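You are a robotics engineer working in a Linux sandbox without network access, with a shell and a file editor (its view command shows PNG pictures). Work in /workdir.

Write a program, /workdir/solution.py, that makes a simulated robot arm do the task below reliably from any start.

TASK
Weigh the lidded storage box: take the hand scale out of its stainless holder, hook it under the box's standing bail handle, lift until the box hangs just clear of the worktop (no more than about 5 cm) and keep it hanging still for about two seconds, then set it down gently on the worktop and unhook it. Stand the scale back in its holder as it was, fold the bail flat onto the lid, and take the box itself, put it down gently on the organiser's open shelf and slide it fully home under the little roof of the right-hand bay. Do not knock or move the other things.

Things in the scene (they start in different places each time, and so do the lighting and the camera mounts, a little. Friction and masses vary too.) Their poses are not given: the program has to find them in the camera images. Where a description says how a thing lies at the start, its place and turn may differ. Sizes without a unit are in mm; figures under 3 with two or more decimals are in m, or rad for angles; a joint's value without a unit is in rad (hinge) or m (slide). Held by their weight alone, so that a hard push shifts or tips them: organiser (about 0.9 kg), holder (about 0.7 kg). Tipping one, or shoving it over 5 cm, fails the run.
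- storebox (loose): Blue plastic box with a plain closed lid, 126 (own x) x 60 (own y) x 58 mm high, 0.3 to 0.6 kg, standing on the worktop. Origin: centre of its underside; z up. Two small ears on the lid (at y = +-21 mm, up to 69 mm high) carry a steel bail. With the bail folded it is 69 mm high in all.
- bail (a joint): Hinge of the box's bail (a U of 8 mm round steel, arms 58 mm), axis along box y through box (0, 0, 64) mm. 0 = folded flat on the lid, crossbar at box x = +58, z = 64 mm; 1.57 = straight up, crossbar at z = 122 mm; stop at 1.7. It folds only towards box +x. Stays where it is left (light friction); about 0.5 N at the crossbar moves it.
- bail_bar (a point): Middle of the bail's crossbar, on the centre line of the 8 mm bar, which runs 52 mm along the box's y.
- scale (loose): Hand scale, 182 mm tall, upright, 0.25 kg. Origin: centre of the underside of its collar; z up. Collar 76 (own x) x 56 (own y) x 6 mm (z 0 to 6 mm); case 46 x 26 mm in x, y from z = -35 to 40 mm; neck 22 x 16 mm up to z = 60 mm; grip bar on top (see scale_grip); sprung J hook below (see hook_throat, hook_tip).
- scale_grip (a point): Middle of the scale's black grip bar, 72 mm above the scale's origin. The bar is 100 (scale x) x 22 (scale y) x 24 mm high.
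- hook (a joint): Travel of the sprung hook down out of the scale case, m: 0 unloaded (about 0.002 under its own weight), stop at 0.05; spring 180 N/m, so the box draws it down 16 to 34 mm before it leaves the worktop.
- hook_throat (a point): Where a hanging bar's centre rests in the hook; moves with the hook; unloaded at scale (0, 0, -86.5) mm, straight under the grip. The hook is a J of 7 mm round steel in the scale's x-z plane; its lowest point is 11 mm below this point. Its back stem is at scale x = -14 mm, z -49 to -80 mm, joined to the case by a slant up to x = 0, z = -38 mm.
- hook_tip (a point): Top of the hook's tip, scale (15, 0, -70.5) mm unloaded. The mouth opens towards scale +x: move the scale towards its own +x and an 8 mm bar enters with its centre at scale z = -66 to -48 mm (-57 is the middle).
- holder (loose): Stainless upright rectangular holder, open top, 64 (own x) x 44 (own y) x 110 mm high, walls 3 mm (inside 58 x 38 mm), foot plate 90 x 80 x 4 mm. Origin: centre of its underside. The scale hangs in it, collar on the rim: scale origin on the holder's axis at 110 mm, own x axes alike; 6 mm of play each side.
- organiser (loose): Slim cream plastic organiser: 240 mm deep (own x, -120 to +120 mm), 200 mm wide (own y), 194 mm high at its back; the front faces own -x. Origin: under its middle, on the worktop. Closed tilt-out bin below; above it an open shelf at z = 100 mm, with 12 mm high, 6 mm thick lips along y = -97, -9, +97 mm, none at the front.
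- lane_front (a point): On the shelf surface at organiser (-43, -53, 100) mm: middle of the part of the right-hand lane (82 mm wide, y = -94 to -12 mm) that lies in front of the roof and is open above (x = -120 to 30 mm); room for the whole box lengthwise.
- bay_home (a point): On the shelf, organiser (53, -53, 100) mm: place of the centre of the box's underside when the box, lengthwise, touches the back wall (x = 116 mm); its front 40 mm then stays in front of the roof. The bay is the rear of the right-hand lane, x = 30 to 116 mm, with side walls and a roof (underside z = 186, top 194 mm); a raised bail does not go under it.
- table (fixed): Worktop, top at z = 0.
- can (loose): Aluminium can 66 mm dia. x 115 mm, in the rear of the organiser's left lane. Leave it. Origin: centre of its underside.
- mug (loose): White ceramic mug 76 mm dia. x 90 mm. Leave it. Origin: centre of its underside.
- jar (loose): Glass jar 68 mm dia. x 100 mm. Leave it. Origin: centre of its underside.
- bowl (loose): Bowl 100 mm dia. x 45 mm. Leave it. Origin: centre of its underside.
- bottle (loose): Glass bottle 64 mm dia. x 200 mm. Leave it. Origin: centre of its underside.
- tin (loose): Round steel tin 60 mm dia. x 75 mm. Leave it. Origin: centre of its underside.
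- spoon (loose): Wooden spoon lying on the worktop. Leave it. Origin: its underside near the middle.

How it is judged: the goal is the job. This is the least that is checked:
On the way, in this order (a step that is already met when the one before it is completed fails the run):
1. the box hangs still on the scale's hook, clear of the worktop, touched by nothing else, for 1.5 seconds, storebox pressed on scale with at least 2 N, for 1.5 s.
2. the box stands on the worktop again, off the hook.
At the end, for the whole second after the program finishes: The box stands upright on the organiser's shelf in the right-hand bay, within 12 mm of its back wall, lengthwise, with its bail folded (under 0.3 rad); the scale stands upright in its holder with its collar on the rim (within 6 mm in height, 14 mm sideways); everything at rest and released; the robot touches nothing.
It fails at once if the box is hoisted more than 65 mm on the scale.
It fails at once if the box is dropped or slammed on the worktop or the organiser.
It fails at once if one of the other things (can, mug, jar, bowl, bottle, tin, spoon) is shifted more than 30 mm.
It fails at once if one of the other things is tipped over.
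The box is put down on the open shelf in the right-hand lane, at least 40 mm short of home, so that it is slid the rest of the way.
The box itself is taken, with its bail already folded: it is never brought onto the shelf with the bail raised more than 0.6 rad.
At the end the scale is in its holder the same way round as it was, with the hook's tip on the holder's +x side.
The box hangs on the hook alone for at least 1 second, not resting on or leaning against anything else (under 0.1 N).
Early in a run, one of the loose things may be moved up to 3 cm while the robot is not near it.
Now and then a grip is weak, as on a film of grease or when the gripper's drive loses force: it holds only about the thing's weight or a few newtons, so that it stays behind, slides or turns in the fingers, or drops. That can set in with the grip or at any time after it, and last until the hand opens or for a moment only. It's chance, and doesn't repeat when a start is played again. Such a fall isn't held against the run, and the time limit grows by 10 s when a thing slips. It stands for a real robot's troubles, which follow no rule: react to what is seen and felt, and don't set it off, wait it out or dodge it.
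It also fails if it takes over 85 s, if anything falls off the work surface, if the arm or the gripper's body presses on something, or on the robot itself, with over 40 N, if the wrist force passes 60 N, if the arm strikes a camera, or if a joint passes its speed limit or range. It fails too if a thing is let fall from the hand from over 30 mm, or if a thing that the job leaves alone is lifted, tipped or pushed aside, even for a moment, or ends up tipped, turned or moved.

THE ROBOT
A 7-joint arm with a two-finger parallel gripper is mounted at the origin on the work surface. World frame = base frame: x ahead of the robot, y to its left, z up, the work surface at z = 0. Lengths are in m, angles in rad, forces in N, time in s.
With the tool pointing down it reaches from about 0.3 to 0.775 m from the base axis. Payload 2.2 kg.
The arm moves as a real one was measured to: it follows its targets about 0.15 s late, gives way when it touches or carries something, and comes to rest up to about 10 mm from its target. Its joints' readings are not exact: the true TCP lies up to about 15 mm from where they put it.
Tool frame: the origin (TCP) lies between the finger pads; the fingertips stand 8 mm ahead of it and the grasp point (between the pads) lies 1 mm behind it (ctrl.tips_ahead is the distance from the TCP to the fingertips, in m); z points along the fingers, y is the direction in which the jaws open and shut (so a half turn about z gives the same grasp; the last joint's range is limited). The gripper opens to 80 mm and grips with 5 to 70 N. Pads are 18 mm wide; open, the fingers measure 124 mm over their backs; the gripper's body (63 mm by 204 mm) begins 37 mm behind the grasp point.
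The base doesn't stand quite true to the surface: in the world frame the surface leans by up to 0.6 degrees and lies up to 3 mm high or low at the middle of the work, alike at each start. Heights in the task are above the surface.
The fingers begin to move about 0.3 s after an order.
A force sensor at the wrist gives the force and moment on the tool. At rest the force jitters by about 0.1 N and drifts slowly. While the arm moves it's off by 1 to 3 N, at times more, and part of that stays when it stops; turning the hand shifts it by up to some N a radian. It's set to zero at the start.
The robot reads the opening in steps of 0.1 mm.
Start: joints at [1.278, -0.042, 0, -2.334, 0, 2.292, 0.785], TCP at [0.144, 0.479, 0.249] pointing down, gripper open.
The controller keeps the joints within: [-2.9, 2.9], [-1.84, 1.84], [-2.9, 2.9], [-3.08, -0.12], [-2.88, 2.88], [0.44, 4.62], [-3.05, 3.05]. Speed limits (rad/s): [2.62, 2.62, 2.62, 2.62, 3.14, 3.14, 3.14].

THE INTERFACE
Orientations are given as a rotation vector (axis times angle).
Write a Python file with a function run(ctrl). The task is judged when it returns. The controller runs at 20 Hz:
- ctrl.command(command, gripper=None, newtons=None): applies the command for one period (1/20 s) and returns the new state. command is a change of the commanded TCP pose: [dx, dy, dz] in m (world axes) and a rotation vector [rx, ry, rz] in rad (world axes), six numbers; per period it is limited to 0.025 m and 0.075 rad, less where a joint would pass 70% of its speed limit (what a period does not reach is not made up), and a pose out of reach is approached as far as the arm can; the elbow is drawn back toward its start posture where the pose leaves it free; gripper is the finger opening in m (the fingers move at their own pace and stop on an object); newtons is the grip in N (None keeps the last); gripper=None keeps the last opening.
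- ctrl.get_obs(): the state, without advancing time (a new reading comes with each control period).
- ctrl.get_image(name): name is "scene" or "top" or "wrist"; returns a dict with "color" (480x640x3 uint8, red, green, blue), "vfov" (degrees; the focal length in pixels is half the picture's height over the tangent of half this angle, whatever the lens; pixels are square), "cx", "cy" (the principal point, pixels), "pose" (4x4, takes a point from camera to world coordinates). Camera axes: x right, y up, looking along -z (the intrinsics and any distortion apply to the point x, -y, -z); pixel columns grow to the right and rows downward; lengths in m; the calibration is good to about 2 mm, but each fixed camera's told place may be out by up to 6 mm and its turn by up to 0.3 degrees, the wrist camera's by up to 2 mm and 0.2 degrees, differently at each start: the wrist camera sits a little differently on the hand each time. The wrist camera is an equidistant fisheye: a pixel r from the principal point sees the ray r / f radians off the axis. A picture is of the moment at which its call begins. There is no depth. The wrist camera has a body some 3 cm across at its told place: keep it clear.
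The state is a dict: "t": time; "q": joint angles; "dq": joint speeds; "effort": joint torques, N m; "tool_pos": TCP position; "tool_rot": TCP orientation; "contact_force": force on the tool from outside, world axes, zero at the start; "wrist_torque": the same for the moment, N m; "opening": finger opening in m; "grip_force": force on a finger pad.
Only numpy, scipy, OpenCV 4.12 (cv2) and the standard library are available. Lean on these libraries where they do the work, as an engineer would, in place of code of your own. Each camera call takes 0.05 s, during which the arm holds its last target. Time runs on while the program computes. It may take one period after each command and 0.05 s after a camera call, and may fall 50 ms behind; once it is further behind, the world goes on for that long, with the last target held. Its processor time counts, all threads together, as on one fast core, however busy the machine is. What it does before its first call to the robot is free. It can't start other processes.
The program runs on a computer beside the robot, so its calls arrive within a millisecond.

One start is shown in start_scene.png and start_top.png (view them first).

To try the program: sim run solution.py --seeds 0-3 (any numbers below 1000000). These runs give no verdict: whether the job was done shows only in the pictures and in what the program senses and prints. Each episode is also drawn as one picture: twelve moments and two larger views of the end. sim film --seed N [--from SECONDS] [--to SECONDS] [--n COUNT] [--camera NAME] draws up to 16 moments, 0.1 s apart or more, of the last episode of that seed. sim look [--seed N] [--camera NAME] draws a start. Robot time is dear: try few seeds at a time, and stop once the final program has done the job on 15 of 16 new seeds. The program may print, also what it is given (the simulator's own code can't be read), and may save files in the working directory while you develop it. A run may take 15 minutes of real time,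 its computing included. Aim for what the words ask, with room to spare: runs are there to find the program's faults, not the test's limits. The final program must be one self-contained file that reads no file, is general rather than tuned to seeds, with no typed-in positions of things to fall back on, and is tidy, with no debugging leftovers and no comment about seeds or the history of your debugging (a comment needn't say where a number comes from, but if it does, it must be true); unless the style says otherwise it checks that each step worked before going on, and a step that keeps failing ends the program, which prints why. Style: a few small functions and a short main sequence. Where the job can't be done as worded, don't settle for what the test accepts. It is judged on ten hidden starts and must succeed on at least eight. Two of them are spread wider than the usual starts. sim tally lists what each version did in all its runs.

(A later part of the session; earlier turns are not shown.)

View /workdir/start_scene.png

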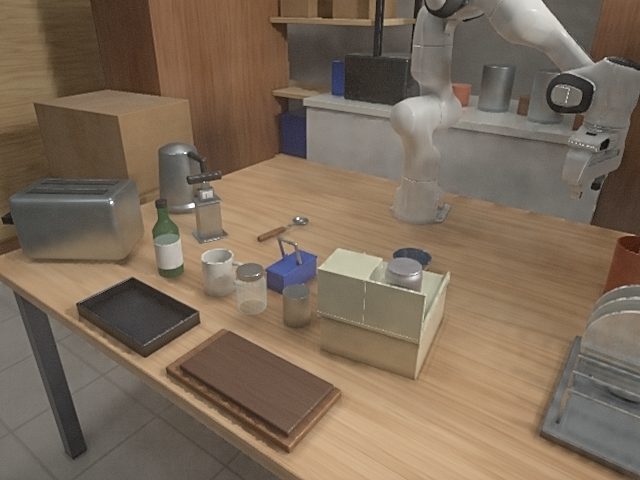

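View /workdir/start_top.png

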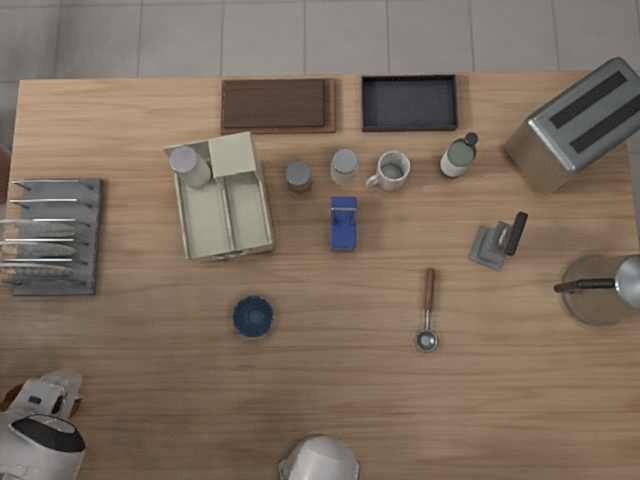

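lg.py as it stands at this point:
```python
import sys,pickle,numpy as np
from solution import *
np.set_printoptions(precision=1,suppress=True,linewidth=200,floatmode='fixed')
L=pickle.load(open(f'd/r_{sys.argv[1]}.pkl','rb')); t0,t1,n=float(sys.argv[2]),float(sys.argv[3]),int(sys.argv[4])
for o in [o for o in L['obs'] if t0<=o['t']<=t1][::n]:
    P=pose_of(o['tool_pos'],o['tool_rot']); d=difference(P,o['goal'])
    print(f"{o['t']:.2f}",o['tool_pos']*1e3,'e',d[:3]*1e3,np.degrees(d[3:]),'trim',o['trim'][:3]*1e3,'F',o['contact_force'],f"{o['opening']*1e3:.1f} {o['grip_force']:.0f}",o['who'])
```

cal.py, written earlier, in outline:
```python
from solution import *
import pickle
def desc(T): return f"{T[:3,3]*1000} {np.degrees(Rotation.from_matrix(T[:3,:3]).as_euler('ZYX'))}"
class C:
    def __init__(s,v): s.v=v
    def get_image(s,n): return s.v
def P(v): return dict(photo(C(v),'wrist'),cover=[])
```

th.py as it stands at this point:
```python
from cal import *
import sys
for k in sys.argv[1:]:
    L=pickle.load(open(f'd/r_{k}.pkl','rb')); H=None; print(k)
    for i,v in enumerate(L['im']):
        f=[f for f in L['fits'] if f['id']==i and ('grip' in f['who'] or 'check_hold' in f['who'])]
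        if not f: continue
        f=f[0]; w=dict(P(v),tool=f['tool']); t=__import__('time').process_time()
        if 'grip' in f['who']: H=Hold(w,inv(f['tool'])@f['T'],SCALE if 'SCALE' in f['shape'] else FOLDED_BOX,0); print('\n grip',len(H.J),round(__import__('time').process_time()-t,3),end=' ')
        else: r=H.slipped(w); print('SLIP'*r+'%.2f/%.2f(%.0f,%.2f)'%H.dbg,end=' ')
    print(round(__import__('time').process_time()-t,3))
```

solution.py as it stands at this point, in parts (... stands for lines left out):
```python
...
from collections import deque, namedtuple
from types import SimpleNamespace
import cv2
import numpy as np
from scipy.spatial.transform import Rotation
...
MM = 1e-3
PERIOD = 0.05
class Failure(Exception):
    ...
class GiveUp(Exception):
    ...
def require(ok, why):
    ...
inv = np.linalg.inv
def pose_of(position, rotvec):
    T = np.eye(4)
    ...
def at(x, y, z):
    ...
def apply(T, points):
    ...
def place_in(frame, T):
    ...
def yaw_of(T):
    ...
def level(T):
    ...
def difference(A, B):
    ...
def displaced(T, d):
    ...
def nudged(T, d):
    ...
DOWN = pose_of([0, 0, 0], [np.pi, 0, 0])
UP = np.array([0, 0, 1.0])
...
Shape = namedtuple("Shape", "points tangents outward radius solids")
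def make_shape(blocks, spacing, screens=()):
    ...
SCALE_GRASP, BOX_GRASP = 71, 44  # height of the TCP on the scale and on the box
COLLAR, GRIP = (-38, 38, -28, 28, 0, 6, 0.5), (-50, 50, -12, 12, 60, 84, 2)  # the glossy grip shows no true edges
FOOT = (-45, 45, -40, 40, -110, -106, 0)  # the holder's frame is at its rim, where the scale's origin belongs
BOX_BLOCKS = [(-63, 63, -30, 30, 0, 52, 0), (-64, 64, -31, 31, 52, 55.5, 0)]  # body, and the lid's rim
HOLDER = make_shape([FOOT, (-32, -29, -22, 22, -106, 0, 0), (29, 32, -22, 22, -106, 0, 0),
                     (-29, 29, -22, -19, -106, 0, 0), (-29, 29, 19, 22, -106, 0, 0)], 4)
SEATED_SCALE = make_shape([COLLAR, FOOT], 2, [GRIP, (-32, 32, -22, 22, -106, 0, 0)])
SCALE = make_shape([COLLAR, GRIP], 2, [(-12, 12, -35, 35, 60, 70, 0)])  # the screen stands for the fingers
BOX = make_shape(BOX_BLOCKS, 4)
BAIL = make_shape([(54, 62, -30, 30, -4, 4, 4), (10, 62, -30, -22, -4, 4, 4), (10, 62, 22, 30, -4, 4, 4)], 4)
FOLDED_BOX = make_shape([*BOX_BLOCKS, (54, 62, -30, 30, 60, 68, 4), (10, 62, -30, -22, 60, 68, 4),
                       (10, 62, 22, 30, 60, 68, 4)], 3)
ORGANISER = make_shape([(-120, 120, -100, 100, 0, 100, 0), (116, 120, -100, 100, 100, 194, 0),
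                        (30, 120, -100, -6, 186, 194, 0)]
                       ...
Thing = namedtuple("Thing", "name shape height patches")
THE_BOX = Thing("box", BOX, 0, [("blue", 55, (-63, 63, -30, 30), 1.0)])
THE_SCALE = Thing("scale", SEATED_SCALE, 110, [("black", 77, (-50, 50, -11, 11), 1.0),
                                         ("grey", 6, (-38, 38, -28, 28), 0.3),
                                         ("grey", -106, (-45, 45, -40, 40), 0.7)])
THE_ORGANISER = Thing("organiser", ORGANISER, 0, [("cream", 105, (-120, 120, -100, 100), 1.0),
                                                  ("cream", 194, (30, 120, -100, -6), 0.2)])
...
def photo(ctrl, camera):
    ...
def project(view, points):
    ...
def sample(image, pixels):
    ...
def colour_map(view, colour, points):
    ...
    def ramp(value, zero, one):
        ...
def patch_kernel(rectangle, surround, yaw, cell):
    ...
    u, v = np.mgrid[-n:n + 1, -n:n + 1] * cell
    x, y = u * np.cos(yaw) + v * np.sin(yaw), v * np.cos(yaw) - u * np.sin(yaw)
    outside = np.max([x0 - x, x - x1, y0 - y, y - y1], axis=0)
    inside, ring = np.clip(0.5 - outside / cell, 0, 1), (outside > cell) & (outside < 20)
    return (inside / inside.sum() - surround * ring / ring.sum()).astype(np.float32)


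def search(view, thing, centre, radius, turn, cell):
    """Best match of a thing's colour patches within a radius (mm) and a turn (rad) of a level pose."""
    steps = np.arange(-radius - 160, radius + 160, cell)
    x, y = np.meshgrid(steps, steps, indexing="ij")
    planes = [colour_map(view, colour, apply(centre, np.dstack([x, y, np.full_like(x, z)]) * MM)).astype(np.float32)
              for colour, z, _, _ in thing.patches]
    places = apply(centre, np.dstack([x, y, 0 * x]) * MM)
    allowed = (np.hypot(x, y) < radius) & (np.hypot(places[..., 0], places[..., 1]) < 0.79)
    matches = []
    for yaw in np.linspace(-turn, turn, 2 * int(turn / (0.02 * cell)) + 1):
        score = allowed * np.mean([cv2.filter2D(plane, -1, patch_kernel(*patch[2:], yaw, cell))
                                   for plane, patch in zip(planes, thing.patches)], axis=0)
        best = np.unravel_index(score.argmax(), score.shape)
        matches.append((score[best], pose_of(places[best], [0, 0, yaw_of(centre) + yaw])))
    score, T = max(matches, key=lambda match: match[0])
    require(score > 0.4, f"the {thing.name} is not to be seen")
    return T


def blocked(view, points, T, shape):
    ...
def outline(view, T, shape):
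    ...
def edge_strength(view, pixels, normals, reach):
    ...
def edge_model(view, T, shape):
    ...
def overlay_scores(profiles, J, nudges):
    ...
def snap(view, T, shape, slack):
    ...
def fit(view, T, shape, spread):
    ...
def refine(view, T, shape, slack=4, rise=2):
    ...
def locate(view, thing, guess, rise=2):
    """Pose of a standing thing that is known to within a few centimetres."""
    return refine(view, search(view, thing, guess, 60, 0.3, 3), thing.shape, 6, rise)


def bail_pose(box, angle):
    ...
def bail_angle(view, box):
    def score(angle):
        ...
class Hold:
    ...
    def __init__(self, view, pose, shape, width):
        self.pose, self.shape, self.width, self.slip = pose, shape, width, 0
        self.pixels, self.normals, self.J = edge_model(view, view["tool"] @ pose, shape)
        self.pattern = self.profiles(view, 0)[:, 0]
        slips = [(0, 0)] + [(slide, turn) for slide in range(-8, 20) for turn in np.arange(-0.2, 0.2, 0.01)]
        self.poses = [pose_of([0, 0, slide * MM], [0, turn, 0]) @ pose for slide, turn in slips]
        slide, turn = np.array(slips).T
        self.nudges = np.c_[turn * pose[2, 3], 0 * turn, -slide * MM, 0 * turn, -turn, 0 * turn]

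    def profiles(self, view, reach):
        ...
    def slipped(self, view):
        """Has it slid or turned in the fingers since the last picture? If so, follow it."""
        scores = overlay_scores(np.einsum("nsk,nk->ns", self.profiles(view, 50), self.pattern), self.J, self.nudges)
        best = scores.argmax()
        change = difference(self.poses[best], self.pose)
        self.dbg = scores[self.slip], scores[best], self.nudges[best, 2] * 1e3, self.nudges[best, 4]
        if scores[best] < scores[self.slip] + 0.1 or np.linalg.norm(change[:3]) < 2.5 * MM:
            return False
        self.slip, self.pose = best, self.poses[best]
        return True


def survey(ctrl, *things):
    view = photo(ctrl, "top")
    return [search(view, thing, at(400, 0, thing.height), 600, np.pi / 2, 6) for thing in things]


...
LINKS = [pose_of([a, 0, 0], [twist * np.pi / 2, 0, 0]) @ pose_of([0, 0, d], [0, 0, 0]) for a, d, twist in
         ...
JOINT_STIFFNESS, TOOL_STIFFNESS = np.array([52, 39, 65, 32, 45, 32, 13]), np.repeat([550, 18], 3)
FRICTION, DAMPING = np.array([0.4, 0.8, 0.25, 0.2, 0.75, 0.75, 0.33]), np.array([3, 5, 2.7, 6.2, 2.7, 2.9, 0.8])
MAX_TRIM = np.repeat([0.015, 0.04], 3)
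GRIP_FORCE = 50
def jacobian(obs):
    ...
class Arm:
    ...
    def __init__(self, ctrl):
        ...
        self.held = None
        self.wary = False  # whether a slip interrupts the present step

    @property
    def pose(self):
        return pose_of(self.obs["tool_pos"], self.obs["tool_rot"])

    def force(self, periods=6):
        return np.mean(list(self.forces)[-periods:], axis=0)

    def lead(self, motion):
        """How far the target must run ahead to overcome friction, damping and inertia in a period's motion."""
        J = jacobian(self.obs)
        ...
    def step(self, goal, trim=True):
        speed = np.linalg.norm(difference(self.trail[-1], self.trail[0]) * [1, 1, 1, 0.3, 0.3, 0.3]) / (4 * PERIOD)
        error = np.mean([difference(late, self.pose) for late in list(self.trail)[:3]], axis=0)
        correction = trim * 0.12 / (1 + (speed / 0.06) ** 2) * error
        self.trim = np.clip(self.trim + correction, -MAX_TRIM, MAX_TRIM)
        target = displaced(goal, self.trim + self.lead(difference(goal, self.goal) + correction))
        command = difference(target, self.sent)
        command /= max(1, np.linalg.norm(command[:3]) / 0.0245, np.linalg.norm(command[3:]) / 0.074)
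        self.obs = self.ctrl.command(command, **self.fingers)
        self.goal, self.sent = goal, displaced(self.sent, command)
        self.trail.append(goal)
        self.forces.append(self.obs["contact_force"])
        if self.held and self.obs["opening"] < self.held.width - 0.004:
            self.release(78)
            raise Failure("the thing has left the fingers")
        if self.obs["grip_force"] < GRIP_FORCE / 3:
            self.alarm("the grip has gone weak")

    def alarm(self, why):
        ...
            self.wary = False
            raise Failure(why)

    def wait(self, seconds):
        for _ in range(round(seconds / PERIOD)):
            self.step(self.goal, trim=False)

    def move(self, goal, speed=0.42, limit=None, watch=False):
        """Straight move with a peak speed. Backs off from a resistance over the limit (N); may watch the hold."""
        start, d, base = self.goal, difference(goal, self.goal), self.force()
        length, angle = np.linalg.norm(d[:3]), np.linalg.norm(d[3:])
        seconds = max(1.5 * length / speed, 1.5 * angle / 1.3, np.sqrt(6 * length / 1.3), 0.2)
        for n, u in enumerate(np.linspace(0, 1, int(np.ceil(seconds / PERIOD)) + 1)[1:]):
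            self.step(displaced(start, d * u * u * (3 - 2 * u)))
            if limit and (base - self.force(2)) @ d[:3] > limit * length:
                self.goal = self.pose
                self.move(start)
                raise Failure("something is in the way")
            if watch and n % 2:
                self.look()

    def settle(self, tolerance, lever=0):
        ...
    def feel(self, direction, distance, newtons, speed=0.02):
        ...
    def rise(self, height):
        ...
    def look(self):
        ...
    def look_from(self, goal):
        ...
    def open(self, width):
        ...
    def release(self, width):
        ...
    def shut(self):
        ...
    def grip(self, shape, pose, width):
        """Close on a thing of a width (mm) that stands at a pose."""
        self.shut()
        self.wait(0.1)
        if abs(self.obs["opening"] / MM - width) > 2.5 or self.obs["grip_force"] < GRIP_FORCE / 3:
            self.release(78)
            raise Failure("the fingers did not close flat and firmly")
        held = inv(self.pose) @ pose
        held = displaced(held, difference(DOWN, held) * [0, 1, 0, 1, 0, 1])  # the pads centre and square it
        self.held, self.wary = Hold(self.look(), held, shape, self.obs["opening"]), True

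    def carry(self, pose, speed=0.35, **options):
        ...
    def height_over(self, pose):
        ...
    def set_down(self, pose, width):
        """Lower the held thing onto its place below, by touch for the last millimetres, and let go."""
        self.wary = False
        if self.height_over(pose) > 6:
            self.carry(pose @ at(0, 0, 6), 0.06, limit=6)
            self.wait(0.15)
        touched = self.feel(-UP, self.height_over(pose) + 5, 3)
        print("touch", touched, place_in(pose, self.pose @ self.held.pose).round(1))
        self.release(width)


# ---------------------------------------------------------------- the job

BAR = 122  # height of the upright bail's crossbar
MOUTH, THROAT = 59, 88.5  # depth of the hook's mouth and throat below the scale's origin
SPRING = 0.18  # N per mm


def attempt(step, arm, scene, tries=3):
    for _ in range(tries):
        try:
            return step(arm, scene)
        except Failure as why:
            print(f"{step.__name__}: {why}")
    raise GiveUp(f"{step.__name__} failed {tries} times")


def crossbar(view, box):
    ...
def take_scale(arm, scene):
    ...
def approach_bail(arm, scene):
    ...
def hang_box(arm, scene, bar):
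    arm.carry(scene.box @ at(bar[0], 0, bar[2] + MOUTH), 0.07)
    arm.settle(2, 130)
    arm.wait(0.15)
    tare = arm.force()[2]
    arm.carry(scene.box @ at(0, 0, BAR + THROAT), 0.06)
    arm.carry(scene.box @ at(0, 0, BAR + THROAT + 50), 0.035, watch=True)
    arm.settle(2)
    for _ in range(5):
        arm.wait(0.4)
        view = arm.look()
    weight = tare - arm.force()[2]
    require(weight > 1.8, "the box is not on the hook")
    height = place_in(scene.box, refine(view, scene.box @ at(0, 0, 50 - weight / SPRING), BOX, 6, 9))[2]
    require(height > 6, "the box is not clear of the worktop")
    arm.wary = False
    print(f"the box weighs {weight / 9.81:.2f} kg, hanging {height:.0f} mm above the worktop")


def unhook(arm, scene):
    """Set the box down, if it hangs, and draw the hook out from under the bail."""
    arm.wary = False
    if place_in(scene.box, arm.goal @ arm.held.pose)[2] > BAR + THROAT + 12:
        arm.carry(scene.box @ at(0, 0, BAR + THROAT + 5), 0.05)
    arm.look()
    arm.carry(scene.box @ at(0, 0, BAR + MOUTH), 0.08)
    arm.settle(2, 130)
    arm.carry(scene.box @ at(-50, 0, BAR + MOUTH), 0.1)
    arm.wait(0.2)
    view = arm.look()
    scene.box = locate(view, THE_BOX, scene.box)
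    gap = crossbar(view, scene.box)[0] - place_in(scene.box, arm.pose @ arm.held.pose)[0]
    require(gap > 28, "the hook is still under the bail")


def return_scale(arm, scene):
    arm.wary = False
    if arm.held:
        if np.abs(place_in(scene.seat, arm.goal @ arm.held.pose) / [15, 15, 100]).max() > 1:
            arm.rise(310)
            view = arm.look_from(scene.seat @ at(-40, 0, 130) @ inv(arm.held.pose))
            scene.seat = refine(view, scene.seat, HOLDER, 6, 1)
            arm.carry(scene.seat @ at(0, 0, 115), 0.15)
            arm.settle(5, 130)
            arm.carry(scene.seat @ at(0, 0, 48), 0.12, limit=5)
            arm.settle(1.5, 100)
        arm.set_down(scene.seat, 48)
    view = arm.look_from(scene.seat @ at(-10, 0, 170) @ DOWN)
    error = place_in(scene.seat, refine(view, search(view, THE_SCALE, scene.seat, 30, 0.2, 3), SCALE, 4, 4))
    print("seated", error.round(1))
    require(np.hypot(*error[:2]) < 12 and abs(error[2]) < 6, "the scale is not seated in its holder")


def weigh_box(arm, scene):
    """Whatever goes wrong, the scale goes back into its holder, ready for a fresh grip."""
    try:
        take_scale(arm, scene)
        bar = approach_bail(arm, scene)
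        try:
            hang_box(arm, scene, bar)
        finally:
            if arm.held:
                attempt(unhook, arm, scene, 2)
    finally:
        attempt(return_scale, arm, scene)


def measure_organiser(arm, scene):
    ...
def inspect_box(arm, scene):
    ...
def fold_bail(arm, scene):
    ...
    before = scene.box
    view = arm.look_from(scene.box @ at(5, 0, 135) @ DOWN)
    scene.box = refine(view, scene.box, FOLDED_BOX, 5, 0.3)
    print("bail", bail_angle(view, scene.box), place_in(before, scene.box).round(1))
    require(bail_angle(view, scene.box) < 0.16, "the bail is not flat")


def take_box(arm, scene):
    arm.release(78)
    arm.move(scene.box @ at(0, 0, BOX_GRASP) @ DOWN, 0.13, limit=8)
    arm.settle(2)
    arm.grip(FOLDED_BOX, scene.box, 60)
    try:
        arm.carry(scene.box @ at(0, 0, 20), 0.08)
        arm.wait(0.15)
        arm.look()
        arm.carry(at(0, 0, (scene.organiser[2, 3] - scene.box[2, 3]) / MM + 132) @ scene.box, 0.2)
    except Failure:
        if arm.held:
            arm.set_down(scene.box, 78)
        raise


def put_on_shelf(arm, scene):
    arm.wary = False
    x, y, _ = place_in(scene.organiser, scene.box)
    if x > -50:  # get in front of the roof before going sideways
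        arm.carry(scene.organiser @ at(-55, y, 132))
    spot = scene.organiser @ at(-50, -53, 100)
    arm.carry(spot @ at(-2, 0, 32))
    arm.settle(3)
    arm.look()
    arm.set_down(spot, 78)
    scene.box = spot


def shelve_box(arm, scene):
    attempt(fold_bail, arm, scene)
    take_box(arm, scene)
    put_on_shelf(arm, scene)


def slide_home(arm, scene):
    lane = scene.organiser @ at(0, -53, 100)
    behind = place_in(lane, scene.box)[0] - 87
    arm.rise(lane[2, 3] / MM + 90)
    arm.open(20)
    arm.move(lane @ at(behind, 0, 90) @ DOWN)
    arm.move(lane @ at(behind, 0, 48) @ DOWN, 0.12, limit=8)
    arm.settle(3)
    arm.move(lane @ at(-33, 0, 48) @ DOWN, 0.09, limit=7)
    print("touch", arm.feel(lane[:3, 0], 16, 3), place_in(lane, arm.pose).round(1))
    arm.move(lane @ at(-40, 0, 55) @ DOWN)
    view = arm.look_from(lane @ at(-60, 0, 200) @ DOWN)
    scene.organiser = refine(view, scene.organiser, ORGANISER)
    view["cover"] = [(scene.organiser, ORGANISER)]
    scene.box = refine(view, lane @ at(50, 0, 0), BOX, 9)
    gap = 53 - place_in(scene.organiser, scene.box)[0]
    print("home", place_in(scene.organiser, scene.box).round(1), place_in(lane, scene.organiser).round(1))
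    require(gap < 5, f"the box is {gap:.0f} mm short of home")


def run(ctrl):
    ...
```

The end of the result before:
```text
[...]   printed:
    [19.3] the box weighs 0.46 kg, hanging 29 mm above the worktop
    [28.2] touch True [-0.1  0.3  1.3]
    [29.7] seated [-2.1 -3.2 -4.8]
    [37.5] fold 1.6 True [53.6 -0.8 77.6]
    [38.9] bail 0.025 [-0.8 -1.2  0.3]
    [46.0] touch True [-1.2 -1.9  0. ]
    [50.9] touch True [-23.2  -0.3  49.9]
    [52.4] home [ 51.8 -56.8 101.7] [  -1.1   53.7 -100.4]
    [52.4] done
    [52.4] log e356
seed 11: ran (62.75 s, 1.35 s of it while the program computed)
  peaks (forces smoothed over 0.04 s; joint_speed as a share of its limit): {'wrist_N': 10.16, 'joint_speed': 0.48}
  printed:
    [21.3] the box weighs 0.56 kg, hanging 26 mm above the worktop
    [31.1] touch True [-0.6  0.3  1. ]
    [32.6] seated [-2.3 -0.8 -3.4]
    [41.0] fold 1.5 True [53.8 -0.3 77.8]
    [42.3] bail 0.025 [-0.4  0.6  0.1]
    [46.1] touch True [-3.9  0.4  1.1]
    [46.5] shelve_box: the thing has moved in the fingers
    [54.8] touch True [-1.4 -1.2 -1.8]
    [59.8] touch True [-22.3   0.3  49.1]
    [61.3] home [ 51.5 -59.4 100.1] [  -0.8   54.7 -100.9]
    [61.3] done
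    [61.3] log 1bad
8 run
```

```bash
cd /workdir; python3 - <<'E'
import pickle,glob,numpy as np,cv2
for k in '7dad a932 9272 fef5 9e0d d976 e356 1bad'.split():
    L=pickle.load(open(f'd/r_{k}.pkl','rb'))
    print(k,' '.join('%.0f:%s%.2f/%.2f(%.0f,%.2f)'%((t,'SLIP'*r)+d) for i,t,r,d in L['hold'] if r or d[1]-d[0]>.015 or d[0]<.35))
    print('   min q',[(round(f['q'],2),f['shape']) for f in sorted(L['fits'],key=lambda f:f['q'])[:3]])
L=pickle.load(open('d/r_1bad.pkl','rb'))
V=[v for v in L['im'] if 43<v['t']<52]; print([v['t'] for v in V])
cv2.imwrite('m.png',np.hstack([v['color'][:,:,::-1] for v in V[:3]]))
E
python3 lg.py 1bad 44.2 46.4 2; python3 lg.py fef5 7.9 9 2;python3 lg.py 7dad 47.8 48.9 2; cp $(ls -t pics/film*_11.png | head -1) m1.png
```

View /workdir/m.png

View /workdir/m1.png

```text
7dad 
   min q [(np.float32(0.54), 'HOLDER'), (np.float32(0.57), 'SCALE'), (np.float32(0.58), 'SCALE')]
a932 
   min q [(np.float32(0.42), 'SCALE'), (np.float32(0.43), 'SCALE'), (np.float32(0.43), 'SCALE')]
9272 
   min q [(np.float32(0.51), 'SCALE'), (np.float32(0.62), 'ORGANISER'), (np.float32(0.68), 'ORGANISER')]
fef5 
   min q [(np.float32(0.55), 'HOLDER'), (np.float32(0.56), 'SCALE'), (np.float32(0.56), 'SCALE')]
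9e0d 
   min q [(np.float32(0.52), 'ORGANISER'), (np.float32(0.61), 'SCALE'), (np.float32(0.64), 'HOLDER')]
d976 14:0.47/0.48(-0,-0.01) 15:0.46/0.48(-0,-0.01) 15:0.45/0.47(-0,-0.01) 15:0.47/0.48(-0,-0.01) 15:0.47/0.48(-0,-0.01) 15:0.46/0.48(-0,-0.01)
   min q [(np.float32(0.5), 'SCALE'), (np.float32(0.56), 'ORGANISER'), (np.float32(0.59), 'HOLDER')]
e356 10:0.56/0.57(-0,-0.01) 14:0.56/0.58(-0,-0.01) 14:0.56/0.58(-0,-0.01) 14:0.56/0.58(-0,-0.01) 14:0.56/0.58(-0,-0.01) 14:0.56/0.58(-0,-0.01) 15:0.56/0.58(-0,-0.01) 15:0.56/0.58(-0,-0.01) 15:0.55/0.58(-0,-0.01) 15:0.55/0.58(-0,-0.01) 15:0.55/0.57(-0,-0.01) 15:0.55/0.58(-0,-0.01) 16:0.55/0.56(-0,-0.01)
   min q [(np.float32(0.6), 'SCALE'), (np.float32(0.64), 'ORGANISER'), (np.float32(0.71), 'HOLDER')]
1bad 45:SLIP-0.07/0.30(-4,-0.05)
   min q [(np.float32(0.52), 'BOX'), (np.float32(0.55), 'SCALE'), (np.float32(0.6), 'SEATED_SCALE')]
[44.5917, 45.1917, 47.6417, 50.1417, 50.7417]
44.24 [432.4  74.3  50.9] e [-0.8  0.3  0.3] [ 0.1  0.2 -0.1] trim [ 2.6 -1.1  1.5] F [-0.4 -0.2  0.2] 75.8 0 shelve_box/take_box/grip/shut/wait
44.34 [432.4  74.3  50.9] e [-0.8  0.3  0.3] [ 0.1  0.2 -0.1] trim [ 2.6 -1.1  1.5] F [-0.6 -0.1  0.5] 67.2 0 shelve_box/take_box/grip/shut/wait
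44.44 [432.3  75.3  51.0] e [-0.9  1.4  0.3] [0.1 0.2 0.0] trim [ 2.6 -1.1  1.5] F [-0.9  0.4  0.5] 59.7 50 shelve_box/take_box/grip/shut/wait
44.54 [432.3  75.3  51.0] e [-0.9  1.3  0.3] [0.1 0.2 0.0] trim [ 2.6 -1.1  1.5] F [-0.9  0.9  0.5] 59.7 50 shelve_box/take_box/grip/wait
44.69 [432.3  75.3  51.0] e [-0.8  1.3 -0.6] [0.1 0.1 0.0] trim [ 2.7 -1.2  1.5] F [-0.8  0.8  0.4] 59.9 18 shelve_box/take_box/carry/move
44.79 [432.4  75.3  51.1] e [-0.6  1.4 -6.0] [0.1 0.1 0.0] trim [ 2.9 -1.5  1.4] F [-1.3  0.6 -1.5] 59.9 18 shelve_box/take_box/carry/move
44.89 [433.3  75.4  52.4] e [  0.4   1.5 -12.1] [ 0.2 -0.1  0.0] trim [ 3.0 -1.8  1.4] F [-0.7  1.0 -2.6] 59.9 18 shelve_box/take_box/carry/move
44.99 [434.1  74.9  56.0] e [  1.4   1.1 -14.1] [ 0.1 -0.2 -0.0] trim [ 3.0 -1.9  1.7] F [-0.6 -0.2 -5.7] 59.7 50 shelve_box/take_box/carry/move
45.09 [435.1  74.0  61.0] e [  2.5   0.2 -10.0] [ 0.1 -0.2 -0.1] trim [ 2.9 -2.0  1.9] F [ 0.0  0.7 -4.4] 59.7 50 shelve_box/take_box/wait
45.19 [436.3  73.9  65.1] e [ 3.6  0.1 -5.9] [ 0.1 -0.3 -0.2] trim [ 2.9 -2.0  1.9] F [-0.3 -0.3 -4.3] 59.7 50 shelve_box/take_box/wait
45.34 [436.3  73.9  66.5] e [ 3.6  0.0 -1.9] [ 0.2 -1.0 -0.2] trim [ 2.0 -2.0  3.0] F [-0.2 -0.0 -5.0] 59.7 50 shelve_box/take_box/set_down/carry/move
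45.44 [434.2  73.6  65.7] e [ 1.4 -0.3  2.1] [ 0.4 -1.6 -0.2] trim [ 1.4 -2.0  3.8] F [-1.2  0.0 -4.0] 59.7 50 shelve_box/take_box/set_down/carry/move
45.54 [433.1  73.9  64.7] e [0.3 0.1 3.7] [ 0.4 -1.2 -0.1] trim [ 1.3 -2.0  4.2] F [-0.1 -0.5 -4.6] 59.7 50 shelve_box/take_box/set_down/carry/move
45.64 [433.2  74.4  62.9] e [0.3 0.5 2.0] [ 0.3 -0.6 -0.0] trim [ 1.3 -2.0  4.2] F [ 0.3  0.3 -4.8] 59.7 50 shelve_box/take_box/set_down/wait
45.74 [432.0  74.3  60.9] e [-0.8  0.4  0.9] [ 0.2 -0.3 -0.0] trim [ 1.3 -2.0  4.2] F [-0.5 -0.3 -5.2] 59.7 50 shelve_box/take_box/set_down/feel
45.84 [431.1  73.9  59.3] e [-1.8  0.1  1.3] [ 0.2 -0.1 -0.0] trim [ 1.3 -2.0  4.2] F [-0.1  0.1 -5.3] 59.7 50 shelve_box/take_box/set_down/feel
45.94 [430.0  73.5  57.5] e [-2.9 -0.4  1.5] [ 0.1  0.1 -0.1] trim [ 1.3 -2.0  4.2] F [-0.4 -0.1 -4.8] 59.7 50 shelve_box/take_box/set_down/feel
46.04 [429.2  73.3  56.1] e [-3.7 -0.6  2.1] [ 0.1  0.3 -0.1] trim [ 1.3 -2.0  4.2] F [-2.9 -0.4  0.3] 59.7 50 shelve_box/take_box/set_down/feel
46.14 [429.2  73.3  56.1] e [-3.7 -0.6  3.1] [ 0.1  0.3 -0.1] trim [ 1.3 -2.0  4.2] F [-3.2 -0.5  1.3] 59.7 50 shelve_box/take_box/set_down/release/wait
46.24 [429.2  73.3  56.0] e [-3.7 -0.6  3.1] [ 0.1  0.3 -0.1] trim [ 1.3 -2.0  4.2] F [-3.2 -0.4  0.9] 59.7 50 shelve_box/take_box/set_down/release/wait
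46.34 [429.2  73.3  56.1] e [-3.7 -0.6  3.1] [ 0.1  0.3 -0.1] trim [ 1.3 -2.0  4.2] F [-3.3 -0.5  1.2] 59.7 50 shelve_box/take_box/set_down/release/wait
7.91 [ 534.2 -459.9  184.9] e [-0.5 -1.1 -1.8] [ 0.3 -0.3  0.1] trim [-0.5 -4.3  1.9] F [ 0.1 -0.1 -0.0] 34.3 0 weigh_box/take_scale/grip/shut/wait
8.01 [ 534.2 -460.0  184.7] e [-0.6 -1.1 -2.0] [ 0.4 -0.3  0.2] trim [-0.5 -4.3  1.9] F [-1.0  0.8  1.0] 24.3 1 weigh_box/take_scale/grip/shut/wait
8.11 [ 534.2 -460.1  184.6] e [-0.5 -1.2 -2.1] [ 0.4 -0.3  0.3] trim [-0.5 -4.3  1.9] F [-0.5  0.7  1.3] 21.6 50 weigh_box/take_scale/grip/shut/wait
8.21 [ 534.3 -460.1  184.5] e [-0.5 -1.3 -2.2] [ 0.4 -0.4  0.4] trim [-0.5 -4.3  1.9] F [-1.2  1.0  1.6] 21.6 50 weigh_box/take_scale/grip/wait
8.36 [ 534.4 -460.4  184.5] e [-0.4 -1.5 -2.3] [ 0.4 -0.4  0.5] trim [-0.4 -4.1  2.2] F [-0.0 -0.2 -1.3] 21.9 14 weigh_box/return_scale/set_down/feel
8.46 [ 534.7 -460.3  184.7] e [-0.1 -1.4 -0.1] [ 0.1 -0.2  0.2] trim [-0.4 -4.1  2.2] F [-0.7  0.1  0.4] 21.9 13 weigh_box/return_scale/set_down/feel
8.56 [ 534.8 -460.1  184.6] e [ 0.1 -1.2  1.9] [-0.0 -0.0  0.0] trim [-0.4 -4.1  2.2] F [-0.7 -0.2  0.4] 21.9 13 weigh_box/return_scale/set_down/feel
8.66 [ 534.8 -460.1  184.5] e [ 0.0 -1.2  3.7] [ 0.0 -0.1 -0.0] trim [-0.4 -4.1  2.2] F [-0.3 -0.0  1.3] 21.9 13 weigh_box/return_scale/set_down/feel
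8.76 [ 534.8 -460.0  184.1] e [ 0.0 -1.1  5.4] [ 0.2 -0.2 -0.0] trim [-0.4 -4.1  2.2] F [-0.1 -0.4  1.5] 21.9 13 weigh_box/return_scale/set_down/feel
8.86 [ 534.7 -459.9  183.0] e [-0.1 -1.0  6.3] [ 0.2 -0.3  0.0] trim [-0.4 -4.1  2.2] F [ 0.1 -0.2  1.4] 21.9 13 weigh_box/return_scale/set_down/feel
8.96 [ 534.4 -459.8  181.2] e [-0.3 -0.9  6.4] [ 0.2 -0.3  0.1] trim [-0.4 -4.1  2.2] F [0.3 0.1 1.3] 21.9 13 weigh_box/return_scale/set_down/feel
47.81 [461.4  42.0  49.8] e [-0.8  0.2  0.4] [ 0.1  0.1 -0.1] trim [ 2.6 -1.2  1.5] F [-0.0  0.3 -0.1] 71.8 0 shelve_box/take_box/grip/shut/wait
47.91 [461.4  42.2  49.8] e [-0.8  0.3  0.4] [ 0.1  0.1 -0.1] trim [ 2.6 -1.2  1.5] F [-0.4  1.7  0.3] 62.3 1 shelve_box/take_box/grip/shut/wait
48.01 [461.4  42.6  49.8] e [-0.8  0.7  0.4] [ 0.1  0.1 -0.1] trim [ 2.6 -1.2  1.5] F [-0.1  0.7  0.5] 59.7 50 shelve_box/take_box/grip/shut/wait
48.11 [461.4  42.6  49.8] e [-0.8  0.7  0.4] [ 0.1  0.1 -0.1] trim [ 2.6 -1.2  1.5] F [-0.2  0.7  0.4] 59.7 50 shelve_box/take_box/grip/wait
48.26 [461.4  42.6  49.8] e [-0.7  0.7  0.6] [ 0.1  0.1 -0.1] trim [ 2.7 -1.3  1.4] F [-1.1  0.6  0.4] 59.9 14 shelve_box/take_box/set_down/feel
48.36 [461.5  42.6  49.8] e [-0.7  0.7  2.6] [ 0.1  0.1 -0.1] trim [ 2.7 -1.3  1.4] F [-0.6  1.1  1.1] 59.9 14 shelve_box/take_box/set_down/feel
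48.46 [461.5  42.6  49.7] e [-0.6  0.8  4.5] [ 0.1  0.1 -0.0] trim [ 2.7 -1.3  1.4] F [-0.2  0.9  1.3] 59.9 14 shelve_box/take_box/set_down/feel
48.56 [461.6  42.7  49.0] e [-0.5  0.8  5.8] [ 0.1  0.0 -0.0] trim [ 2.7 -1.3  1.4] F [0.0 0.6 1.6] 59.9 14 shelve_box/take_box/set_down/feel
48.66 [461.5  42.7  47.4] e [-0.6  0.8  6.2] [ 0.1 -0.0 -0.0] trim [ 2.7 -1.3  1.4] F [0.0 0.8 1.1] 59.9 14 shelve_box/take_box/set_down/feel
48.76 [461.3  42.6  45.3] e [-0.9  0.8  6.1] [ 0.1 -0.0 -0.1] trim [ 2.7 -1.3  1.4] F [0.2 0.3 1.3] 59.9 14 shelve_box/take_box/set_down/feel
48.86 [461.2  42.7  43.0] e [-0.9  0.8  4.8] [ 0.1 -0.0 -0.1] trim [ 2.7 -1.3  1.4] F [0.6 0.5 1.4] 59.9 14 shelve_box/take_box/set_down/release/wait
```

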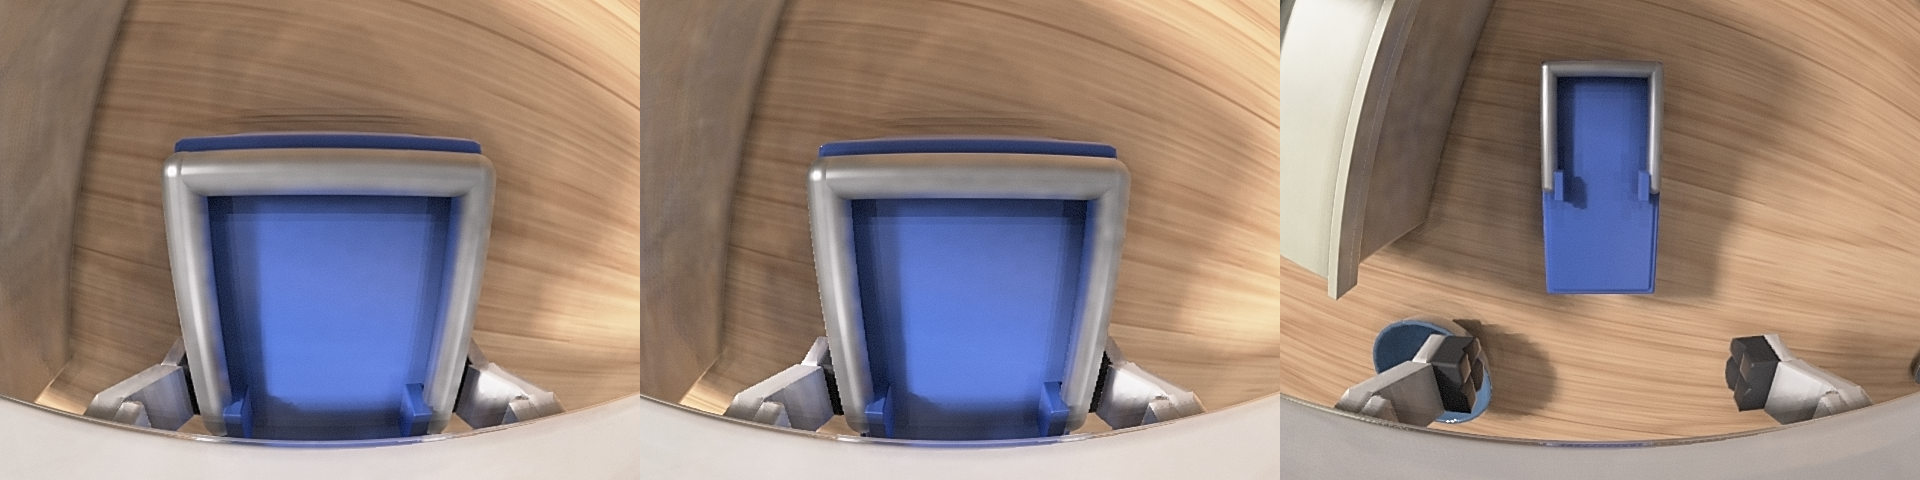

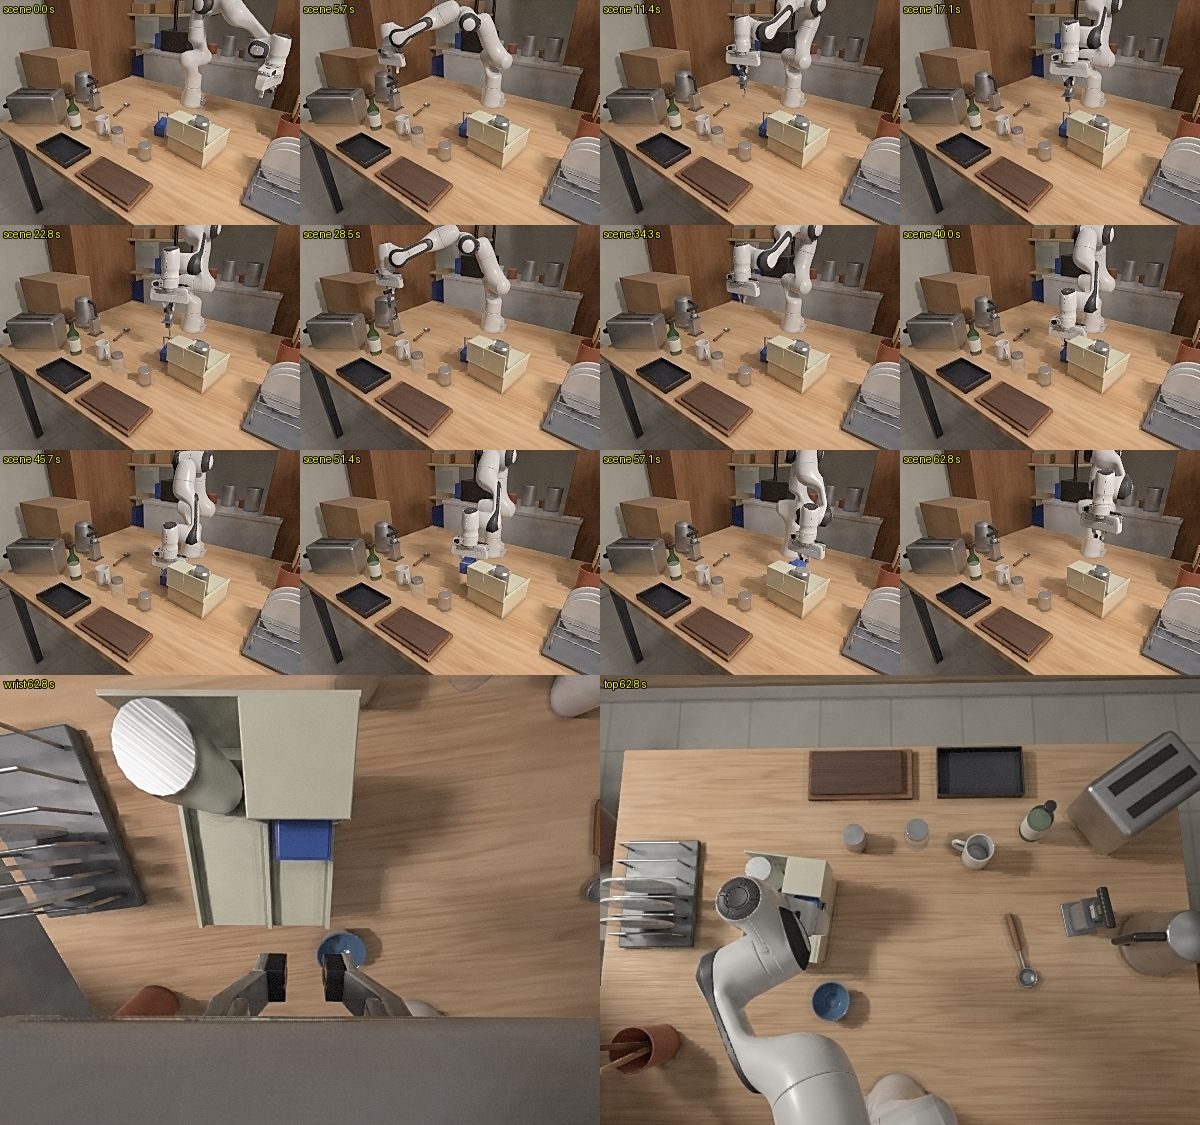

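```bash
cd /workdir; python3 - <<'E'
s=open('solution.py').read()
def rep(a,b,n=1):
    global s
    assert s.count(a)>=1,a
    s=s.replace(a,b)
rep('''        if self.obs["grip_force"] < GRIP_FORCE / 3:
''','''        if not self.firm:
''')
rep('or self.obs["grip_force"] < GRIP_FORCE / 3','or not self.firm')
rep('''    def force(self''','''    @property
    def firm(self):
        return self.obs["grip_force"] > 0.7 * GRIP_FORCE

    def force(self''')
rep("self.height_over(pose) + 5, 3)","self.height_over(pose) + (7 if self.firm else 0), 3)")
rep('''        self.pattern = self.profiles(view, 0)[:, 0]
''','''        end = np.abs(self.normals[:, 1]) > 0.7  # the few end edges, which show a turn, count as much as the sides
        self.pattern = self.profiles(view, 0)[:, 0] * 0.5 / np.where(end, end.mean(), 1 - end.mean())[:, None]
''')
rep("SCALE = make_shape([COLLAR, GRIP], 2,","SCALE_COLLAR = make_shape([COLLAR], 2, [GRIP])\nSCALE = make_shape([COLLAR, GRIP], 2,")
rep("0.2, 3), SCALE, 4, 4))","0.2, 3), SCALE_COLLAR))")
rep('''def search(view, thing, centre, radius, turn, cell):
    """Best match of''','''def best_match(view, thing, centre, radius, turn, cell):
    """Score and pose of the best match of''')
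rep('''    score, T = max(matches, key=lambda match: match[0])
''','''    return max(matches, key=lambda match: match[0])


def search(view, thing, centres, radius, turn, cell):
    score, T = max((best_match(view, thing, centre, radius, turn, cell) for centre in centres), key=lambda m: m[0])
''')
rep("thing, guess, 60,","thing, [guess], 60,"); rep("thing, at(400, 0, thing.height),","thing, [at(400, 0, thing.height)],"); rep("THE_SCALE, scene.seat, 30","THE_SCALE, [scene.seat], 30")
rep('''def shelve_box(arm, scene):
    attempt(fold_bail, arm, scene)
    take_box(arm, scene)
    put_on_shelf(arm, scene)
''','''def find_box(arm, scene):
    """Find the box somewhere below the hand, on the worktop or on the shelf."""
    below = level(arm.goal @ DOWN)
    arm.rise(330)
    view = arm.look_from(arm.goal @ at(-30, 0, 0))
    floors = [at(0, 0, z - below[2, 3] / MM) @ below for z in (scene.worktop, scene.organiser[2, 3] / MM + 100)]
    scene.box = refine(view, search(view, THE_BOX, floors, 150, 0.9, 4), FOLDED_BOX, 6, 6)


def shelve_box(arm, scene):
    attempt(fold_bail, arm, scene)
    try:
        take_box(arm, scene)
        put_on_shelf(arm, scene)
    except Failure:
        if arm.held:
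            arm.set_down(scene.box, 78)
        ???
''')
a=s.index("def take_box"); b=s.index("def find_box")
s=s[:a]+'''def take_box(arm, scene):
    arm.release(78)
    arm.move(scene.box @ at(0, 0, BOX_GRASP) @ DOWN, 0.13, limit=8)
    arm.settle(2)
    arm.grip(FOLDED_BOX, scene.box, 60)
    try:
        arm.carry(scene.box @ at(0, 0, 20), 0.08)
        arm.wait(0.15)
        arm.look()
        arm.carry(at(0, 0, 132 - place_in(scene.organiser, scene.box)[2]) @ scene.box, 0.2)
    except Failure:
        if arm.held:
            arm.set_down(scene.box, 78)
        raise


def put_on_shelf(arm, scene):
    """Carry the box to the open part of the right-hand lane; if it falls on the way, find it again."""
    arm.wary = False
    spot = scene.organiser @ at(-50, -53, 100)
    x, y, _ = place_in(scene.organiser, arm.goal @ arm.held.pose)
    try:
        if x > -45:  # get in front of the roof before going sideways
            arm.carry(scene.organiser @ at(-55, y, 132))
        arm.carry(spot @ at(-2, 0, 32))
        arm.settle(3)
        arm.look()
        arm.set_down(spot, 78)
    except Failure:
        if arm.held:
            raise GiveUp("the box does not go down into its lane")
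        find_box(arm, scene)
        raise
    scene.box = spot


'''+s[b:]
a=s.index("def find_box"); b=s.index("def slide_home")
fb=s[a:s.index("def shelve_box")].replace("(scene.worktop, scene.organiser[2, 3] / MM + 100)","scene.organiser[2, 3] / MM + np.array([0, 100])")
s=s[:a]+'''def shelve_box(arm, scene):
    attempt(fold_bail, arm, scene)
    take_box(arm, scene)
    put_on_shelf(arm, scene)


'''+s[b:]
rep("def put_on_shelf",fb+"def put_on_shelf")
rep("def attempt(step, arm, scene, tries=3)","def attempt(step, arm, scene, tries=4)")
rep('''            if arm.held:
                attempt(unhook, arm, scene, 2)''','''            attempt(unhook, arm, scene, 2)''')
rep('''under the bail."""
    arm.wary = False
''','''under the bail."""
    require(arm.held, "the scale has fallen")
    arm.wary = False
''')
rep("THROAT + 50","THROAT + LIFT"); rep("50 - weight","LIFT - weight"); rep("SPRING = 0.18  # N per mm\n","SPRING = 0.18  # N per mm\nLIFT = 48  # the hook's spring takes up 16 to 34 mm of it\n")
open('solution.py','w').write(s)
E
cat > mt.py <<'E'

def run(ctrl):
    np.set_printoptions(precision=1,suppress=True)
    seat,=survey(ctrl,THE_SCALE); arm=Arm(ctrl); arm.rise(280); arm.open(50)
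    seat=locate(arm.look_from(seat@at(-10,0,170)@DOWN),THE_SCALE,seat,12)
    arm.move(seat@at(0,0,115)@DOWN,.15); arm.settle(2); seat=refine(arm.look(),seat,SEATED_SCALE,3,4)
    G=seat@at(0,0,71)@DOWN; arm.move(G,.08); arm.settle(1); arm.grip(SCALE,seat,22); H=arm.held; arm.held=None; arm.wary=False; P0=H.pose
    for dz,th in((3,0),(7,0),(5,.05),(0,.04),(0,-.04),(0,-.12)):
        arm.open(26); arm.wait(.4); arm.move(G@pose_of([0,0,-dz*MM],[0,th,0])); arm.settle(.7); arm.shut(); v=arm.look(); H.slip,H.pose=0,P0
        r=H.slipped(v); print(dz,th,r,np.round(np.array(H.dbg,float),2).tolist(),'hook err',place_in(seat@at(0,0,-60),v['tool']@H.pose@at(0,0,-60)))
E
cat solution.py mt.py > dev2.py; sim run dev2.py --seeds 4
cat > th.py <<'E'
from cal import *
import sys
for k in sys.argv[1:]:
    L=pickle.load(open(f'd/r_{k}.pkl','rb')); H=None; print(k,end=' '); ids={h[0] for h in L['hold']}; last=None; mx=0
    for i,v in enumerate(L['im']):
        if v['who'].endswith('grip/look'):
            w=P(v); w['tool']=pose_of(v['obs']['tool_pos'],v['obs']['tool_rot']); sc='scale' in v['who']
            H=Hold(w,DOWN@at(0,0,-71 if sc else -44),SCALE if sc else FOLDED_BOX,0)
        elif i in ids:
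            r=H.slipped(P(v)); mx=max(mx,H.dbg[1]-H.dbg[0])
            if r or H.dbg[1]-H.dbg[0]>.06: print('SLIP'*r+'%.2f/%.2f(%.0f,%.2f)'%H.dbg,end=' ')
    print('max gain %.2f'%mx)
E
python3 th.py 7dad a932 9272 fef5 9e0d d976 e356 1bad
cat > sw.py <<'E'
from cal import *
import sys
for k in sys.argv[1:]:
    L=pickle.load(open(f'd/r_{k}.pkl','rb')); f=[f for f in L['fits'] if 'hang_box' in f['who']][-1]; T=level(f['T']); out=[]
    for v in L['im'][f['id']-5:f['id']+1]:
        w=P(v); w['cover']=[(c[0],SCALE) for c in f['cover']]
        out.append(place_in(T,fit(w,T,BOX,np.array([.01,.01,1e-4,1e-4,1e-4,.1]))[0])[:2])
    F=np.array([o['contact_force'] for o in L['obs'] if f['t']-2<o['t']<=f['t']])
    print(k,np.array(out).T.tolist().__repr__()[:0],*np.array(out).T,'Fstd',F.std(0).round(2)*100)
E
python3 sw.py 7dad a932 9272 fef5 9e0d d976 e356 1bad
```

```text
seed 4: ran (19.27 s, 0.47 s of it while the program computed)
  peaks (forces smoothed over 0.04 s; joint_speed as a share of its limit): {'wrist_N': 4.55, 'joint_speed': 0.35}
  printed:
    3 0 True [0.16, 0.44, -4.0, -0.02] hook err [-0.6  0.3  0.6]
    7 0 True [-0.06, 0.38, -7.0, -0.03] hook err [1.5 1.2 1.6]
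    5 0.05 True [-0.02, 0.27, -8.0, -0.08] hook err [12.9  0.5 -0.5]
    0 0.04 True [0.1, 0.23, -4.0, -0.1] hook err [13.5  0.7 -1.1]
    0 -0.04 True [0.08, 0.21, -3.0, -0.08] hook err [ 1.1 -1.2 -1.5]
    0 -0.12 True [0.09, 0.21, -1.0, -0.09] hook err [-9.1 -0.6  0.8]
seed 4 drawn, picture: /workdir/pics/film_45_4.png
1 run
7dad max gain 0.01
a932 max gain 0.02
9272 max gain 0.00
fef5 max gain 0.00
9e0d max gain 0.00
d976 max gain 0.02
e356 max gain 0.02
1bad SLIP-0.07/0.27(-4,-0.05) max gain 0.34
7dad  [-1.  -0.4 -0.1 -0.3 -0.1  0. ] [-2.2 -1.  -1.3 -0.3 -0.5  0. ] Fstd [ 9.  8. 11.]
a932  [ 0.2  0.  -0.  -0.   0.   0. ] [-0.8 -0.4 -0.2 -0.1 -0.1  0. ] Fstd [9. 8. 9.]
9272  [-0.4 -0.1 -0.1 -0.1 -0.1 -0. ] [ 0.4  0.1 -0.2  0.1  0.2 -0. ] Fstd [11.  9. 12.]
fef5  [ 0.8 -0.   0.1 -0.1  0.  -0. ] [-0.2 -0.  -0.3  0.1 -0.1 -0. ] Fstd [9. 6. 8.]
9e0d  [-0.4  0.1  0.   0.1  0.  -0. ] [-1.1 -0.5  0.  -0.3 -0.  -0. ] Fstd [8. 7. 9.]
d976  [ 0.4 -0.  -0.1  0.   0.1 -0. ] [ 0.4  0.3 -0.1  0.1  0.   0. ] Fstd [ 8.  8. 11.]
e356  [ 0.   0.1  0.2  0.  -0.  -0. ] [-0.6 -0.3 -0.3 -0.1  0.  -0. ] Fstd [9. 8. 9.]
1bad  [-0.2 -0.1 -0.1 -0.1 -0.1 -0. ] [-3.7 -1.7 -1.1 -0.6 -0.3  0. ] Fstd [ 9. 10.  8.]
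```

```bash
cd /workdir; python3 - <<'E'
s=open('solution.py').read()
def rep(a,b,n=1):
    global s
    assert s.count(a)>=1,a
    s=s.replace(a,b)
rep('''        self.slip, self.pose = best, self.poses[best]
''','''        self.slip = (scores - np.abs(self.nudges[:, 4])).argmax()  # a thing hanging loosely tends to stay upright
        self.pose = self.poses[self.slip]
''')
a=s.index("def return_scale"); b=s.index("def weigh_box")
s=s[:a]+'''def insert_scale(arm, scene):
    """Bring the scale to its holder and let the case in, trying a little further on or back if it catches."""
    arm.rise(310)
    view = arm.look_from(scene.seat @ at(-40, 0, 130) @ inv(arm.held.pose))
    scene.seat = refine(view, scene.seat, HOLDER, 6, 1)
    arm.carry(scene.seat @ at(0, 0, 115), 0.15)
    arm.settle(5, 130)
    for x in (0, 6, -6):
        arm.carry(scene.seat @ at(x, 0, 48), 0.12, limit=5)
        arm.settle(1.5, 100)
        if arm.reach(scene.seat @ at(x, 0, 6) @ inv(arm.held.pose), 0.06, limit=5):
            return scene.seat @ at(x, 0, 0)
    raise Failure("the scale does not go into its holder")


def return_scale(arm, scene):
    arm.wary = False
    if arm.held:
        inside = (np.abs(place_in(scene.seat, arm.goal @ arm.held.pose)) < [15, 15, 100]).all()
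        arm.set_down(scene.seat if inside else insert_scale(arm, scene), 48)
    view = arm.look_from(scene.seat @ at(-10, 0, 170) @ DOWN)
    error = place_in(scene.seat, refine(view, search(view, THE_SCALE, [scene.seat], 30, 0.2, 3), SCALE_COLLAR))
    print("seated", error.round(1))
    require(np.hypot(*error[:2]) < 12 and abs(error[2]) < 6, "the scale is not seated in its holder")


'''+s[b:]
rep('''    def move(self, goal, speed=0.42, limit=None, watch=False):
        """Straight move with a peak speed. Backs off from a resistance over the limit (N); may watch the hold."""''','''    def reach(self, goal, speed=0.42, limit=None, watch=False):
        """Straight move with a peak speed, which may watch the hold; False if it met the limit (N) and backed off."""''')
rep('''                self.move(start)
                raise Failure("something is in the way")
            if watch and n % 2:
                self.look()
''','''                self.reach(start)
                return False
            if watch and n % 2:
                self.look()
        return True

    def move(self, goal, speed=0.42, **options):
        require(self.reach(goal, speed, **options), "something is in the way")
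''')
rep("if self.height_over(pose) > 6:","if self.height_over(pose) > 12:")
rep('''limit=6)
            self.wait(0.15)
''','''limit=6)
        self.wait(0.15)
''')
open('solution.py','w').write(s)
E
cat > inj.py <<'E'

_s2=Arm.step; _n=dict(k=0,j=0)
def _inj(self,goal,*a,**k):
    w=_who()
    if 'put_on_shelf' in w and self.held:
        _n['k']+=1
        if _n['k']==DROP: self.fingers=dict(gripper=.066,newtons=50)
        if _n['k']==DROP+10: self.fingers=dict(gripper=0.,newtons=50)
    _s2(self,goal,*a,**k)
Arm.step=_inj
_ins=insert_scale
def insert_scale(arm,scene):
    arm.held.pose=at(JAM,0,0)@arm.held.pose
    return _ins(arm,scene)
E
(cat solution.py harness.py inj.py; echo "DROP=2;JAM=9") > dev.py; sim run dev.py --seeds 5; (cat solution.py harness.py inj.py; echo "DROP=30;JAM=-9") > dev.py; sim run dev.py --seeds 8
```

```text
seed 5: ran (36.96 s, 1.11 s of it while the program computed)
  peaks (forces smoothed over 0.04 s; joint_speed as a share of its limit): {'wrist_N': 9.0, 'joint_speed': 0.66}
  printed:
    [18.9] the box weighs 0.48 kg, hanging 25 mm above the worktop
    [29.1] touch True [-1.   0.3  1.3]
    [30.7] seated [-3.9 -3.4  2.6]
    [33.5] measure_organiser: only 23% of a thing's outline is where it should be
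    [34.2] measure_organiser: only 12% of a thing's outline is where it should be
    [34.8] measure_organiser: only 22% of a thing's outline is where it should be
    [35.5] measure_organiser: only 21% of a thing's outline is where it should be
    [35.5] stopped: measure_organiser failed 4 times
    [35.5] log a932
seed 5 drawn, picture: /workdir/pics/film_46_5.png
1 run
seed 8: ran (63.25 s, 0.95 s of it while the program computed)
  peaks (forces smoothed over 0.04 s; joint_speed as a share of its limit): {'wrist_N': 15.06, 'joint_speed': 0.5}
  printed:
    [20.2] the box weighs 0.47 kg, hanging 29 mm above the worktop
    [32.9] touch True [-1.4  0.2 -0.7]
    [34.5] seated [ 0.6 -1.9 -1.1]
    [43.9] fold 1.58 True [53.   0.1 76.9]
    [45.2] bail 0.025 [-0.7 -0.2 -0.4]
    [53.9] shelve_box: the thing has left the fingers
    [56.9] shelve_box: something is in the way
    [59.4] shelve_box: something is in the way
    [62.0] shelve_box: something is in the way
    [62.0] stopped: shelve_box failed 4 times
    [62.0] log 9e0d
seed 8 drawn, picture: /workdir/pics/film_47_8.png
1 run
```

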